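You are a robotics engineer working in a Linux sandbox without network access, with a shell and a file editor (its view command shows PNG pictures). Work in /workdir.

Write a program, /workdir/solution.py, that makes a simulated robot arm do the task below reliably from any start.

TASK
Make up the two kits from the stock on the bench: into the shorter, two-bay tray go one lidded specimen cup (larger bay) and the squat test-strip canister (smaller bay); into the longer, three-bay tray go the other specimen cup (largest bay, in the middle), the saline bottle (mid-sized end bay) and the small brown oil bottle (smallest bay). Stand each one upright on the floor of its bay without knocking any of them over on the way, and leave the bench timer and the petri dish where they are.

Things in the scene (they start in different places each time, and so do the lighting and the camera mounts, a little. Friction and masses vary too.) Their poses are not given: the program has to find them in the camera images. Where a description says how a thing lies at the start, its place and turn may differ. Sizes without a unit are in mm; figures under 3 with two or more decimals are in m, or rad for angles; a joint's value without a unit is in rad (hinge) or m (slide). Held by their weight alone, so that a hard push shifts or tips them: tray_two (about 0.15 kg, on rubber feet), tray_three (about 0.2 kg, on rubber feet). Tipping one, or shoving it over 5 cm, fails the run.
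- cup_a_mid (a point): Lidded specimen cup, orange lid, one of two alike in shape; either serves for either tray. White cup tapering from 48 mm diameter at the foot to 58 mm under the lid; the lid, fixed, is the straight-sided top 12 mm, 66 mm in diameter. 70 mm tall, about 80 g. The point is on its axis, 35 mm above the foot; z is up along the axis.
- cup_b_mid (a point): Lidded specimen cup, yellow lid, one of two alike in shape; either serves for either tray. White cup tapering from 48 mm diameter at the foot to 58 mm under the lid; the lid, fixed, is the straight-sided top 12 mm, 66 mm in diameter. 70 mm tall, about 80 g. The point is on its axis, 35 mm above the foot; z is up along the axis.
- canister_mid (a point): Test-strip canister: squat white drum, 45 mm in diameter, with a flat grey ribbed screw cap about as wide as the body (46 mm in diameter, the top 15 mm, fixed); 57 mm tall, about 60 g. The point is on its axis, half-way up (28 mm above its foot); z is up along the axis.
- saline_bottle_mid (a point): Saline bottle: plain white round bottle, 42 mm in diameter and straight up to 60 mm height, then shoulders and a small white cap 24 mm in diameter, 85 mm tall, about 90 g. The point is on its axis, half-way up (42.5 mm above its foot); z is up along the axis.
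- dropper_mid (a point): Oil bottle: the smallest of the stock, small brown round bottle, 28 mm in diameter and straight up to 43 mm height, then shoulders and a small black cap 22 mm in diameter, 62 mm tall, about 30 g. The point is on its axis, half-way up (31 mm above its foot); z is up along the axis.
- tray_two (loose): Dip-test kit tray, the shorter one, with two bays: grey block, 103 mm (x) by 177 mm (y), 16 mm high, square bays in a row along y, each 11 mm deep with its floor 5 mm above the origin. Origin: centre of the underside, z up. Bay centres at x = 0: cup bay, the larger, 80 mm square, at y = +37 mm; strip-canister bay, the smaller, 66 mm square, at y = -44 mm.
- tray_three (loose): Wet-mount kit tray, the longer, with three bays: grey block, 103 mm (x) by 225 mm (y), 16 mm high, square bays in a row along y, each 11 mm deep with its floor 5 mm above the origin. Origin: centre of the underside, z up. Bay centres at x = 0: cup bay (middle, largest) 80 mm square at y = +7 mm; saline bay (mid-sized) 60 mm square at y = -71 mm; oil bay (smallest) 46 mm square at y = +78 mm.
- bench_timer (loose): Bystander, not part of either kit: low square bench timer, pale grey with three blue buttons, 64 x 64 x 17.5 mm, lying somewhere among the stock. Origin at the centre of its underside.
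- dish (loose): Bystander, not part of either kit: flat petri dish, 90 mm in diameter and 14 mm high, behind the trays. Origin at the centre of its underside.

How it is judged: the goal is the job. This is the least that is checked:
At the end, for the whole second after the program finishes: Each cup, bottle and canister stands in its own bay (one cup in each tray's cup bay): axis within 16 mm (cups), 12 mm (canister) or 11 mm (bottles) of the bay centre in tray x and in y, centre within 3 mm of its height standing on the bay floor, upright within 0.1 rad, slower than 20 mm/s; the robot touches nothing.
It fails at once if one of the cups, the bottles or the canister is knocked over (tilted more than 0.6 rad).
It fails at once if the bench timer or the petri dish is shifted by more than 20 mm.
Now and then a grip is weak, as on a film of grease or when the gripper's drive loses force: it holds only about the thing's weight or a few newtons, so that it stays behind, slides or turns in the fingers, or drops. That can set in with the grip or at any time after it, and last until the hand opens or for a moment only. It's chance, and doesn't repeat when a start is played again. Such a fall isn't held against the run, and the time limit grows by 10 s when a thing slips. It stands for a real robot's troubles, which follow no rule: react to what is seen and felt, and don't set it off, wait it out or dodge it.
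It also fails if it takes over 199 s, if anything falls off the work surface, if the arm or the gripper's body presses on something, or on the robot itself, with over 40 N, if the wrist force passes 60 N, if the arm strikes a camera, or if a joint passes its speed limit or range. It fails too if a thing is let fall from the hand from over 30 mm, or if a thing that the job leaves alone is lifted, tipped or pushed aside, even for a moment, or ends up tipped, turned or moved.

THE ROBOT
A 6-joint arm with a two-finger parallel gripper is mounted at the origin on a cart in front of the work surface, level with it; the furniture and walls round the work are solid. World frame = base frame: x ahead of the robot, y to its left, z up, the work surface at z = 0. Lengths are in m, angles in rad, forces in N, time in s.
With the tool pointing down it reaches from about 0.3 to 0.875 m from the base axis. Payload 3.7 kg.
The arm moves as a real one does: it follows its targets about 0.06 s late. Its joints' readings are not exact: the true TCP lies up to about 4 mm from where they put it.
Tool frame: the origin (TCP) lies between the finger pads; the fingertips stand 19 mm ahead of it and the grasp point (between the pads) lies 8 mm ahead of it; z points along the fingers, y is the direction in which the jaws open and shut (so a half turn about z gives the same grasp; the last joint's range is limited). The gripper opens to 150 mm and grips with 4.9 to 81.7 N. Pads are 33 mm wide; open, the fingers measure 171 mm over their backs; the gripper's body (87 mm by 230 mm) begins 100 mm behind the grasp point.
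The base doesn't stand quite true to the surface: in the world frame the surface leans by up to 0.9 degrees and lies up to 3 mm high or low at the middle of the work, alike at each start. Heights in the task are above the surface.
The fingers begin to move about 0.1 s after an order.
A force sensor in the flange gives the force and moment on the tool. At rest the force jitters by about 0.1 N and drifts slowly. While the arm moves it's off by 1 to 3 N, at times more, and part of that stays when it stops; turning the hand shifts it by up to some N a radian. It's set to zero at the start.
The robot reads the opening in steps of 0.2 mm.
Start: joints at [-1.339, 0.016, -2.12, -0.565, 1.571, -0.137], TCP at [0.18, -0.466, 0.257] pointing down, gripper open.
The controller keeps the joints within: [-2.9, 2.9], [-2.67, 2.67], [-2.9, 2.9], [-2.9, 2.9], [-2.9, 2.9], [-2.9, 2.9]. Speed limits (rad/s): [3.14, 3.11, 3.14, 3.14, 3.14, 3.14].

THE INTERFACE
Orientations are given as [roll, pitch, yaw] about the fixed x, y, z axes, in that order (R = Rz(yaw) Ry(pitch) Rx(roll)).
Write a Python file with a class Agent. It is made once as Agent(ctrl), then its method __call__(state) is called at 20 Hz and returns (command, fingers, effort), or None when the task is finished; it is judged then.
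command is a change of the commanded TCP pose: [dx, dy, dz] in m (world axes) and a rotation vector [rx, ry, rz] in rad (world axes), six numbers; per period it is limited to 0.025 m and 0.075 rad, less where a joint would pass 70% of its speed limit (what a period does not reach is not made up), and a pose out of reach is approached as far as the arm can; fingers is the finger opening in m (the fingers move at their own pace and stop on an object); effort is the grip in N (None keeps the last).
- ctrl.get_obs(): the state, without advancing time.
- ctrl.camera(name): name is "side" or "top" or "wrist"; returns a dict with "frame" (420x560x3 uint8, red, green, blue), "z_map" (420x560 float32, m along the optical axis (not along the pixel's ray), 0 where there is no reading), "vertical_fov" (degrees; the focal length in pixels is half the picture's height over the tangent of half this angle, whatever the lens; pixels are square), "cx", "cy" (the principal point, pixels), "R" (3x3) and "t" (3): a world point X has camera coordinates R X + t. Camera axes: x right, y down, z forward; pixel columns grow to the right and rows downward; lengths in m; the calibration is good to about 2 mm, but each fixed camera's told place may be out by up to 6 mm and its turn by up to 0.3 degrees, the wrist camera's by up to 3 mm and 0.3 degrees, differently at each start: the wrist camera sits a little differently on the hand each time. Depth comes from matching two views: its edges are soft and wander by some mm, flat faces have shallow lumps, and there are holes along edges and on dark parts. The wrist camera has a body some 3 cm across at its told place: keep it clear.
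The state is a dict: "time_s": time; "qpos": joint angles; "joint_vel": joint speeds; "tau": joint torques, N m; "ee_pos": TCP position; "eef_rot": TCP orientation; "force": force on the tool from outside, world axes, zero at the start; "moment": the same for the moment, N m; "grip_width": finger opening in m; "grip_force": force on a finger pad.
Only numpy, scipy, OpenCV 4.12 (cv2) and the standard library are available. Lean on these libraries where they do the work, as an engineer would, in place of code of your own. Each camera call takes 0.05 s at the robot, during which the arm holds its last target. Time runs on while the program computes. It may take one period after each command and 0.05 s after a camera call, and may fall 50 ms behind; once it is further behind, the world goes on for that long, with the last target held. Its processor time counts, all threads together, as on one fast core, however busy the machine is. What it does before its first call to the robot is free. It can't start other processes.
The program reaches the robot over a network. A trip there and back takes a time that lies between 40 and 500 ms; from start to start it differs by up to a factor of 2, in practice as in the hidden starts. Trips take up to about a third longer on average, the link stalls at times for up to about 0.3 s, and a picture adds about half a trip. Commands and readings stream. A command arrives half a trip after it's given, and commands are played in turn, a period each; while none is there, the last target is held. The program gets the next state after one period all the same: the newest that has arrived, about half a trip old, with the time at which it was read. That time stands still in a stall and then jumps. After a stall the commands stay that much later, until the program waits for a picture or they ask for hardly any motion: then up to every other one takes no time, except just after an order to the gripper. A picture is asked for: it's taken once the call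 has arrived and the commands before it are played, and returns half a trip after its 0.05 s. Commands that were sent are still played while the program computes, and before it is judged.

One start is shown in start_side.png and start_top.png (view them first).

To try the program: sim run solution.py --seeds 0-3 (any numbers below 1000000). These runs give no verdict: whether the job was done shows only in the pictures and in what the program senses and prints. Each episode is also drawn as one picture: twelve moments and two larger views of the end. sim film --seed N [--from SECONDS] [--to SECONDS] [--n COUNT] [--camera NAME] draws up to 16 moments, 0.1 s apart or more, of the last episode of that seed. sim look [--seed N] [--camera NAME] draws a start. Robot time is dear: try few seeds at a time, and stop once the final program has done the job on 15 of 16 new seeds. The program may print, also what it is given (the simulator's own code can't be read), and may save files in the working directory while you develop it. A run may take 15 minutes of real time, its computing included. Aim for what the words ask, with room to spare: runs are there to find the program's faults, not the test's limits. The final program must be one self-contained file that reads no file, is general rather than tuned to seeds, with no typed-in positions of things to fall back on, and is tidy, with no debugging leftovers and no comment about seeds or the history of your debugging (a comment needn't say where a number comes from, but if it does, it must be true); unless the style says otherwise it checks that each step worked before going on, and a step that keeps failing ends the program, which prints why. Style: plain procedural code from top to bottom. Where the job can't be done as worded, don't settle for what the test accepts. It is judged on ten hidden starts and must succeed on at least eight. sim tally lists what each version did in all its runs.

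```bash
cd /workdir; ls -la; sim --help; nproc; python3 -c "import sys;print(sys.version)"
```

View /workdir/start_side.png

View /workdir/start_top.png

```text
total 572
drwxr-xr-x  3 agent agent   4096 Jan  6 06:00 .
drwxr-xr-x 23 root  root    4096 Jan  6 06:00 ..
drwxr-xr-x  2 agent agent   4096 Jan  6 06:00 pics
-rw-r--r--  1 agent agent 336283 Jan  1  1970 start_side.png
-rw-r--r--  1 agent agent 233295 Jan  1  1970 start_top.png
usage: sim [-h] {run,look,film,tally} ...

positional arguments:
  {run,look,film,tally}

options:
  -h, --help            show this help message and exit
4
3.13.15 (main, Aug  5 2026, 12:25:43) [GCC 15.3.0]
```

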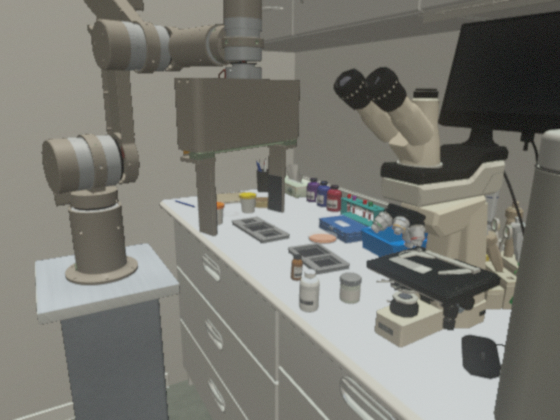

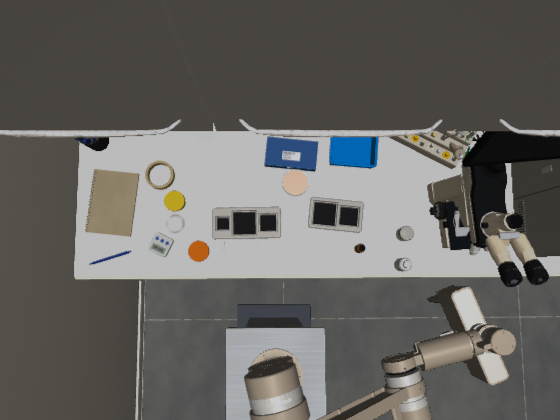

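```bash
cd /workdir; for c in run look film tally; do sim $c --help; done; ls pics; sim look --seed 1; sim look --seed 2 --camera top; ls pics; python3 -c "import matplotlib"
```

```text
usage: sim run [-h] [--seeds SEEDS] [--film] program

positional arguments:
  program

options:
  -h, --help     show this help message and exit
  --seeds SEEDS
  --film
usage: sim look [-h] [--seed SEED] [--camera CAMERA]

options:
  -h, --help       show this help message and exit
  --seed SEED
  --camera CAMERA
usage: sim film [-h] [--seed SEED] [--from START] [--to STOP] [--n N]
                [--camera CAMERA]

options:
  -h, --help       show this help message and exit
  --seed SEED
  --from START
  --to STOP
  --n N
  --camera CAMERA
usage: sim tally [-h] [program]

positional arguments:
  program

options:
  -h, --help  show this help message and exit
picture: /workdir/pics/look_1.png
picture: /workdir/pics/look_2.png
look_1.png
look_2.png
Traceback (most recent call last):
  File "<string>", line 1, in <module>
    import matplotlib
ModuleNotFoundError: No module named 'matplotlib'
```

View /workdir/pics/look_1.png

View /workdir/pics/look_2.png

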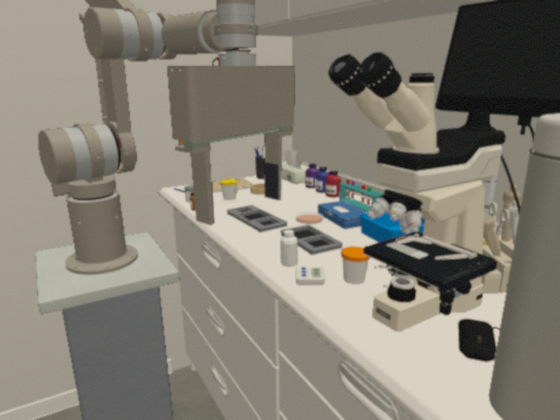

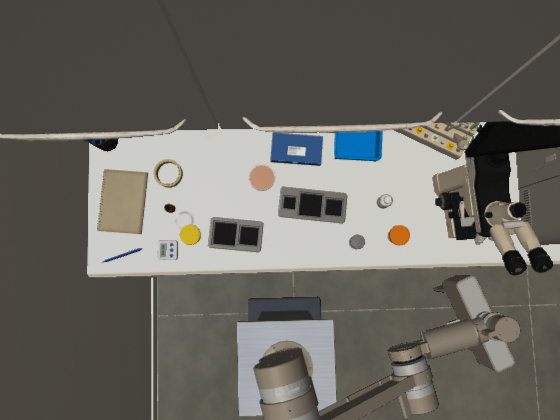

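```bash
cd /workdir; mkdir -p d; cat > probe0.py <<'E'
import numpy as np, pickle, time, os
class Agent:
    def __init__(s, ctrl):
        s.c=ctrl; s.n=0
    def __call__(s, st):
        if s.n==0:
            d={n:s.c.camera(n) for n in ("top","side","wrist")}
            d['st']=st
            print(st); print(s.c.get_obs()['time_s'])
            for n in ("top","side","wrist"): print(n,{k:v for k,v in d[n].items() if k not in('frame','z_map')}, -np.array(d[n]['R']).T@d[n]['t'])
            pickle.dump(d,open('/workdir/d/p0_%d.pkl'%len(os.listdir('/workdir/d')),'wb'))
        s.n+=1
        if s.n>3: return None
        return np.zeros(6),0.15,None
E
sim run probe0.py --seeds 0-2; ls d pics
```

```text
seed 0: ran (2.46 s)
  peaks (forces smoothed over 0.04 s; joint_speed as a share of its limit): {'wrist_N': 0.04, 'joint_speed': 0.0}
  printed:
    {'time_s': 0.0, 'qpos': array([-1.33881584,  0.01613859, -2.11962281, -0.5642709 ,  1.57079952,
           -0.13683213]), 'joint_vel': array([ 0.00168147, -0.00306751, -0.00294019, -0.00195239, -0.00317984,
           -0.00025458]), 'tau': array([ 1.65786512e-01, -2.14166823e+01,  1.81146612e+01, -4.74989121e+00,
           -1.08095942e-05,  4.57950913e-03]), 'ee_pos': array([ 0.18022423, -0.46621667,  0.2573034 ]), 'eef_rot': array([-3.14149480e+00,  6.87256296e-04, -1.20198367e+00]), 'force': array([0., 0., 0.]), 'moment': array([-7.20445265e-05, -1.01368950e-03,  6.13191323e-04]), 'grip_force': 0.0, 'grip_width': 0.149947}
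    0.8167
    top {'vertical_fov': 46.04873615944486, 'cx': 279.64315432831586, 'cy': 210.6717929582334, 'R': array([[ 0.00267223, -0.99986845,  0.01599805],
           [-0.99391622, -0.00441714, -0.11005011],
           [ 0.1101063 , -0.01560665, -0.99379728]]), 't': array([0.01928296, 0.53083497, 1.58328961])} [0.3532238  0.04633503 1.63157887]
    side {'vertical_fov': 52.11865951752379, 'cx': 278.6303939031584, 'cy': 212.21426834071158, 'R': array([[ 0.86459791, -0.50218721, -0.01668713],
           [-0.15921227, -0.24230851, -0.95704652],
           [ 0.47657309,  0.83011721, -0.2894538 ]]), 't': array([-0.44465993,  0.13417825,  1.08991111])} [-0.11360744 -1.09554398  0.43647364]
    wrist {'vertical_fov': 64.20385827764015, 'cx': 284.84539131622256, 'cy': 209.76973940811538, 'R': array([[-9.32736481e-01, -3.60558183e-01, -6.73915062e-04],
           [-3.52283702e-01,  9.10929705e-01,  2.14716711e-01],
           [-7.68039781e-02,  2.00511519e-01, -9.76676139e-01]]), 't': array([0.00231759, 0.46099291, 0.55608499])} [ 0.20727153 -0.53059796  0.44413363]
seed 1: ran (2.46 s)
  peaks (forces smoothed over 0.04 s; joint_speed as a share of its limit): {'wrist_N': 0.04, 'joint_speed': 0.0}
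  printed:
    {'time_s': 0.0, 'qpos': array([-1.33880088,  0.0161523 , -2.11964367, -0.56428579,  1.57080374,
           -0.13679257]), 'joint_vel': array([-0.00060137, -0.00145826, -0.0024533 , -0.00071586,  0.00317262,
            0.00262585]), 'tau': array([ 1.68254652e-01, -2.14316072e+01,  1.81202943e+01, -4.74820095e+00,
            1.25662824e-02,  1.06257770e-02]), 'ee_pos': array([ 0.18023101, -0.46620845,  0.25728958]), 'eef_rot': array([-3.14148796e+00,  7.06180157e-04, -1.20200828e+00]), 'force': array([0., 0., 0.]), 'moment': array([0.01174924, 0.00783237, 0.00442724]), 'grip_force': 0.0, 'grip_width': 0.149947}
    0.825
    top {'vertical_fov': 46.04873615944486, 'cx': 279.64315432831586, 'cy': 210.6717929582334, 'R': array([[-0.0192276 , -0.99966177,  0.01751112],
           [-0.99577821,  0.01757473, -0.09009372],
           [ 0.08975549, -0.01916948, -0.99577933]]), 't': array([0.01386117, 0.49748229, 1.58938087])} [0.35299288 0.03558097 1.62724993]
    side {'vertical_fov': 52.11865951752379, 'cx': 278.6303939031584, 'cy': 212.21426834071158, 'R': array([[ 0.86969909, -0.49356344, -0.00431501],
           [-0.16233509, -0.27776994, -0.94683218],
           [ 0.46612317,  0.82415957, -0.32169893]]), 't': array([-0.45262883,  0.11672664,  1.09110062])} [-0.09598757 -1.0902189   0.45957334]
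    wrist {'vertical_fov': 64.20385827764015, 'cx': 284.84539131622256, 'cy': 209.76973940811538, 'R': array([[-9.32736545e-01, -3.60558017e-01, -6.74418873e-04],
           [-3.52283222e-01,  9.10928637e-01,  2.14722028e-01],
           [-7.68054012e-02,  2.00516669e-01, -9.76674969e-01]]), 't': array([0.00232163, 0.46098885, 0.55608647])} [ 0.20727455 -0.53059547  0.44413284]
seed 2: ran (2.45 s)
  peaks (forces smoothed over 0.04 s; joint_speed as a share of its limit): {'wrist_N': 0.04, 'joint_speed': 0.0}
  printed:
    {'time_s': 0.0, 'qpos': array([-1.33878075,  0.01615282, -2.11963405, -0.56427229,  1.57078747,
           -0.13678057]), 'joint_vel': array([-0.00101304, -0.00351935,  0.00246498,  0.00061261,  0.00157304,
           -0.00268196]), 'tau': array([ 1.65827399e-01, -2.14416398e+01,  1.81142164e+01, -4.75011810e+00,
            1.02193838e-03, -8.17168536e-03]), 'ee_pos': array([ 0.18023647, -0.46620644,  0.25729116]), 'eef_rot': array([-3.14150349e+00,  7.12745458e-04, -1.20200015e+00]), 'force': array([0., 0., 0.]), 'moment': array([-0.00018036,  0.00170691,  0.00128717]), 'grip_force': 0.0, 'grip_width': 0.149947}
    0.8
    top {'vertical_fov': 46.04873615944486, 'cx': 279.64315432831586, 'cy': 210.6717929582334, 'R': array([[-0.02929755, -0.99953436,  0.00852716],
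           [-0.99374582,  0.02820614, -0.10804475],
           [ 0.10775392, -0.01163927, -0.99410946]]), 't': array([0.02427783, 0.51533524, 1.61025958])} [0.33931174 0.02847316 1.65624652]
    side {'vertical_fov': 52.11865951752379, 'cx': 278.6303939031584, 'cy': 212.21426834071158, 'R': array([[ 0.87274035, -0.48801887, -0.01272227],
           [-0.15088634, -0.24486741, -0.95774384],
           [ 0.4642818 ,  0.83778132, -0.28734105]]), 't': array([-0.44941592,  0.15357895,  1.09052907])} [-0.09091642 -1.09534185  0.45472547]
    wrist {'vertical_fov': 64.20385827764015, 'cx': 284.84539131622256, 'cy': 209.76973940811538, 'R': array([[-9.32736650e-01, -3.60557746e-01, -6.73813735e-04],
           [-3.52283296e-01,  9.10929988e-01,  2.14716176e-01],
           [-7.68037834e-02,  2.00511020e-01, -9.76676256e-01]]), 't': array([0.00232723, 0.46098837, 0.55608806])} [ 0.20727886 -0.53059082  0.44413791]
seed 0 drawn, picture: /workdir/pics/film_3_0.png
seed 1 drawn, picture: /workdir/pics/film_3_1.png
seed 2 drawn, picture: /workdir/pics/film_3_2.png
3 run
d:
p0_0.pkl
p0_1.pkl
p0_2.pkl

pics:
film_3_0.png
film_3_1.png
film_3_2.png
look_1.png
look_2.png
```

```bash
cd /workdir; cat > viz.py <<'E'
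import numpy as np, cv2, pickle
def cloud(c):
    z=c['z_map']; f=210/np.tan(np.radians(c['vertical_fov'])/2)
    v,u=np.mgrid[:420,:560]
    P=np.stack([(u-c['cx'])/f*z,(v-c['cy'])/f*z,z],-1)
    return (P-c['t'])@c['R'], z>0
def hm(c,lo=-0.02,hi=0.1):
    P,ok=cloud(c)
    im=cv2.applyColorMap(np.clip((P[...,2]-lo)/(hi-lo)*255,0,255).astype(np.uint8),cv2.COLORMAP_TURBO); im[~ok]=0
    return im
def pair(c,lo=-0.02,hi=0.1): return np.hstack([c['frame'][...,::-1],hm(c,lo,hi)])
E
python3 -c "
from viz import *
d=pickle.load(open('d/p0_0.pkl','rb'))
a=pair(d['top']);
t=np.vstack([cv2.resize(x[110:300,60:560],None,fx=3,fy=3,interpolation=cv2.INTER_NEAREST) for x in (d['top']['frame'][...,::-1],hm(d['top']))])
cv2.imwrite('a.png',t)
cv2.imwrite('b.png',np.vstack([pair(d['side'],0,0.7),pair(d['wrist'],0,0.5),pair(d['top'],0,0.9)]))
"
```

View /workdir/a.png

View /workdir/b.png

View /workdir/pics/film_3_0.png

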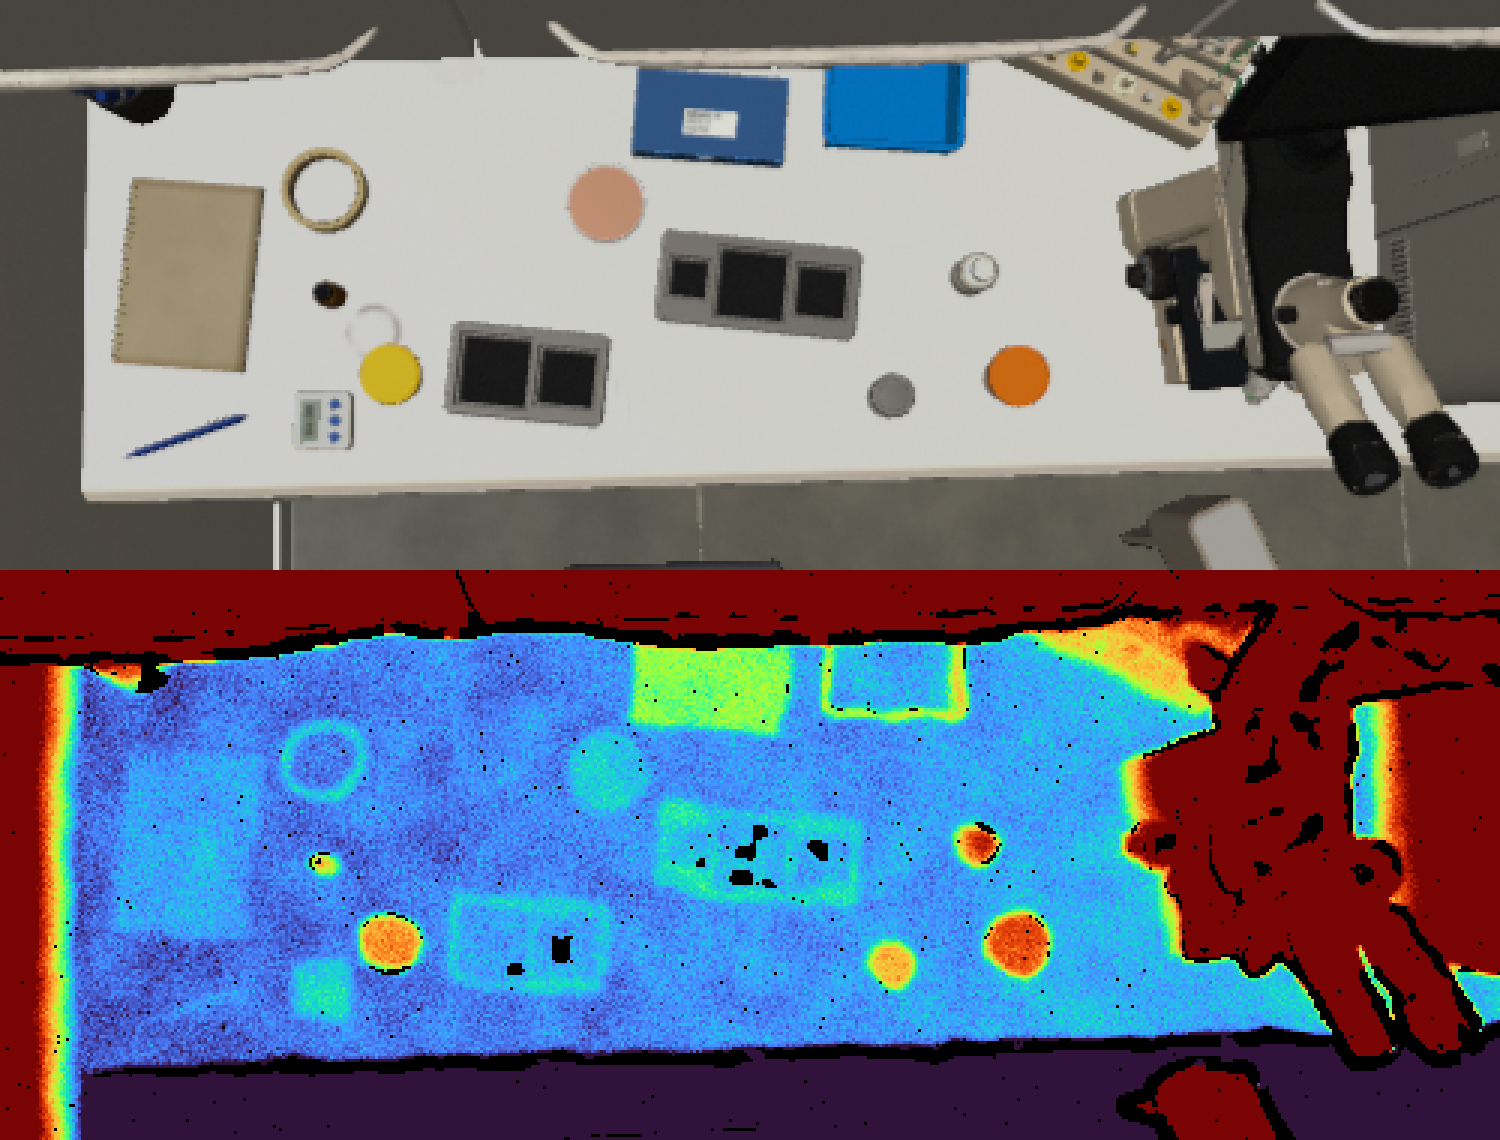

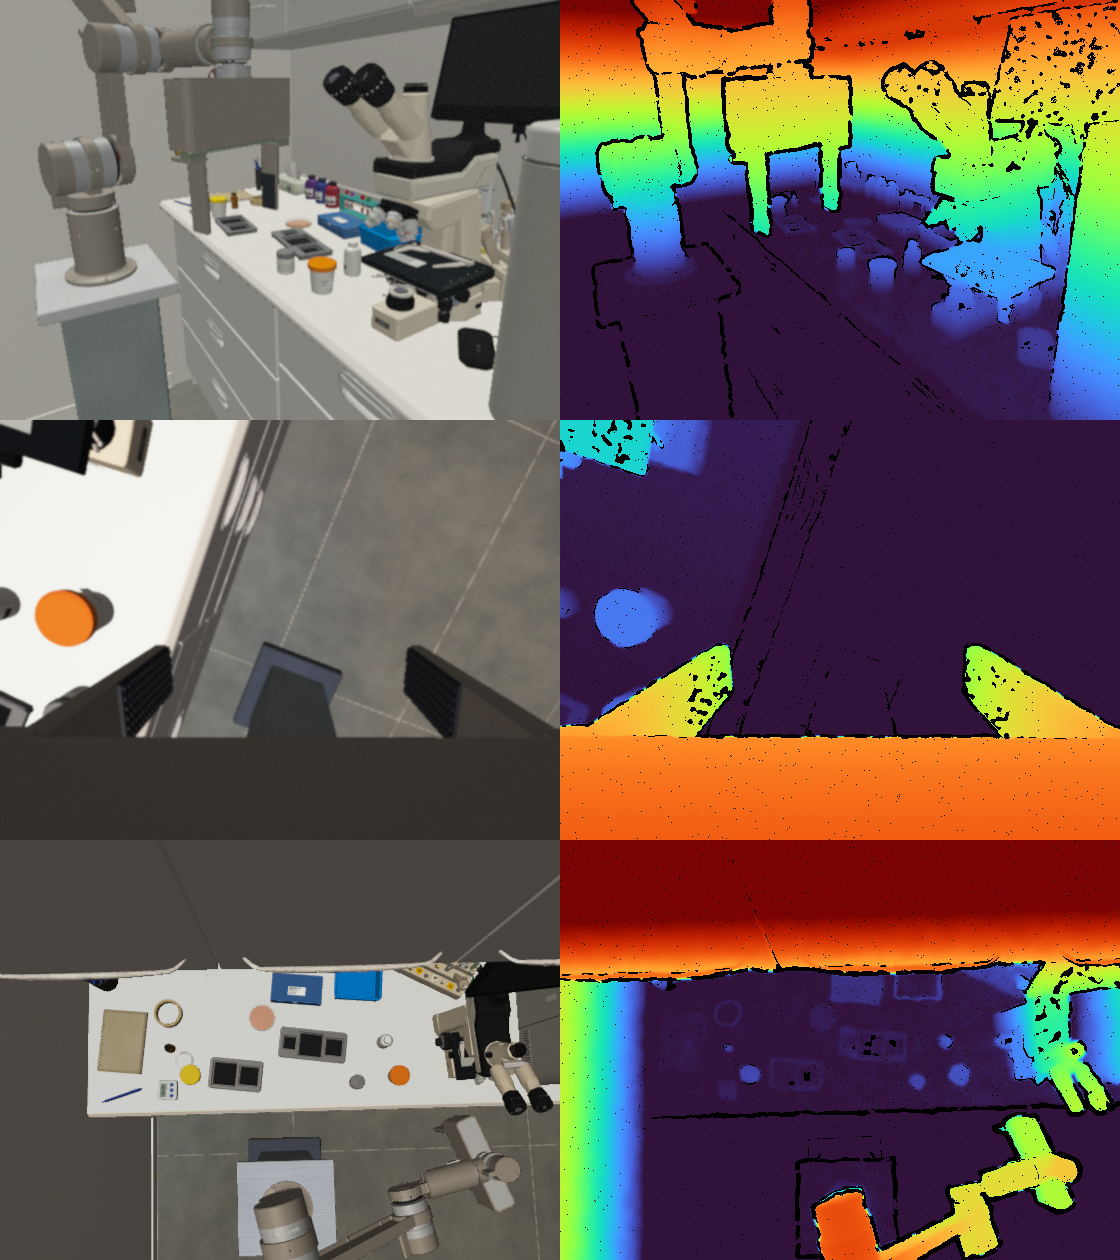

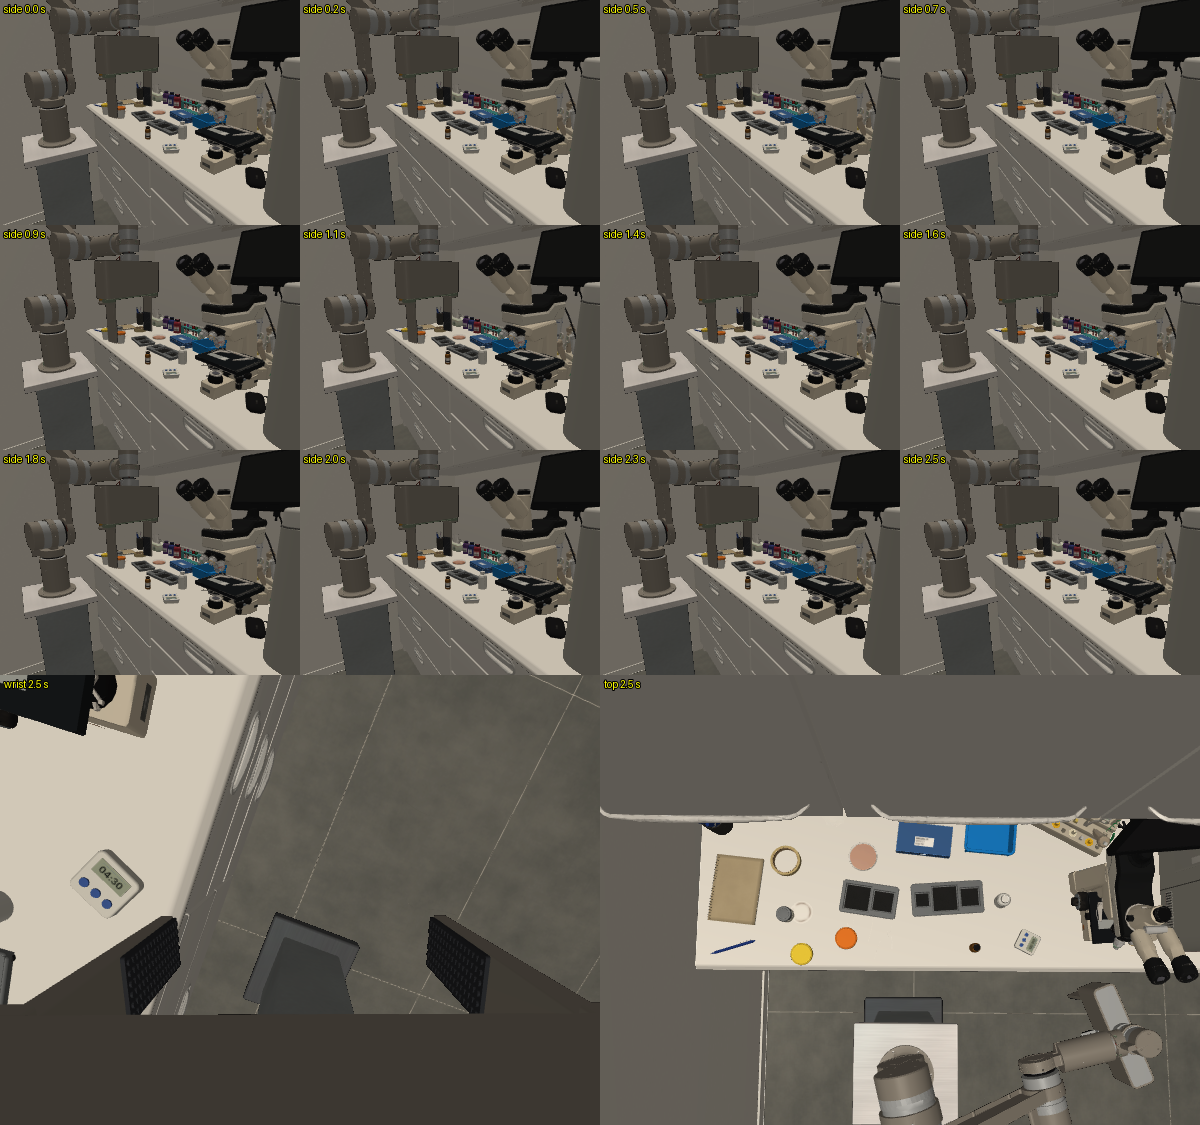

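```bash
cd /workdir; cat > m.py <<'E'
from viz import *
import glob
res=0.002
H=np.full((500,900),-1.0)
for fn in sorted(glob.glob('d/p0_*.pkl'))[:1]:
  d=pickle.load(open(fn,'rb'))
  for n in('top','side','wrist'):
    P,ok=cloud(d[n]); P=P[ok]
    P=P[P[:,2]<0.9]
    i=((0.95-P[:,0])/res).astype(int); j=((0.9-P[:,1])/res).astype(int)
    k=(i>=0)&(i<500)&(j>=0)&(j<900)
    np.maximum.at(H,(i[k],j[k]),P[k,2])
H=cv2.dilate(H,np.ones((2,2)))
im=cv2.applyColorMap(np.clip(H/0.7*255,0,255).astype(np.uint8),cv2.COLORMAP_TURBO); im[H<-0.05]=0
im=cv2.resize(im,None,fx=2,fy=2,interpolation=0)
for x in np.arange(0,0.95,0.1):
    i=int((0.95-x)/res*2); cv2.line(im,(0,i),(1800,i),(90,90,90)); cv2.putText(im,'%.1f'%x,(0,i),0,0.5,(255,255,255))
for y in np.arange(-0.8,0.9,0.1):
    j=int((0.9-y)/res*2); cv2.line(im,(j,0),(j,1000),(90,90,90)); cv2.putText(im,'%.1f'%y,(j,990),0,0.5,(255,255,255))
cv2.imwrite('a.png',im)
P,ok=cloud(d['side']);P=P[ok]
P2,ok=cloud(d['top']);P=np.vstack([P,P2[ok]])
for z in np.arange(0.1,0.8,0.05):
    k=(P[:,2]>z)&(P[:,2]<z+.05)&(P[:,0]>0.3)&(P[:,0]<0.65)&(P[:,1]<0)&((P[:,0]>0.34)|(P[:,1]<-0.5))
    k2=(P[:,2]>z)&(P[:,2]<z+.05)&(P[:,0]>0.3)&(abs(P[:,1])<0.35)
    print(round(z,2), np.sort(P[k,1])[-5] if k.sum()>5 else None, np.sort(P[k2,0])[5] if k2.sum()>5 else None)
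E
python3 m.py; for s in 3 4 5 6 7 8 9 10 11 12 13 14; do sim look --seed $s --camera top >/dev/null; done; python3 -c "
import cv2,numpy as np
ims=[cv2.imread('pics/look_%d.png'%s)[115:295,60:560] for s in range(3,15)]
cv2.imwrite('b.png',np.vstack([np.hstack(ims[i:i+3]) for i in range(0,12,3)]))"; sim tally
```

View /workdir/a.png

View /workdir/b.png

```text
0.1 -0.35311996277716123 0.46525689269231424
0.15 -0.3242986027316548 0.45919572771664297
0.2 -0.5033838311403576 0.7353451091475242
0.25 -0.31929674932655744 0.5887874865928713
0.3 -0.29692634576418336 0.3520263703531144
0.35 -0.2939789534743372 0.4974890870738422
0.4 -0.4317149877118114 0.6965664986741733
0.45 -0.20870098184110086 0.33407525856007464
0.5 -0.4651131909994904 0.6571943288501724
0.55 -0.10917405912724791 0.6309713053298123
0.6 -0.0002247114141723628 0.5110859851106667
0.65 -0.0005473694048113347 0.5702628846375305
0.7 -0.00041357602415815695 0.5996799671132462
0.75 -0.0012207385364290595 0.6319606630868595
version 1, probe0.py: 3 runs, on seeds 0-2; peak wrist force 0 N, highest fall 0 mm, largest shift of a thing to be left alone 0 mm
The program as it stands hasn't run.
```

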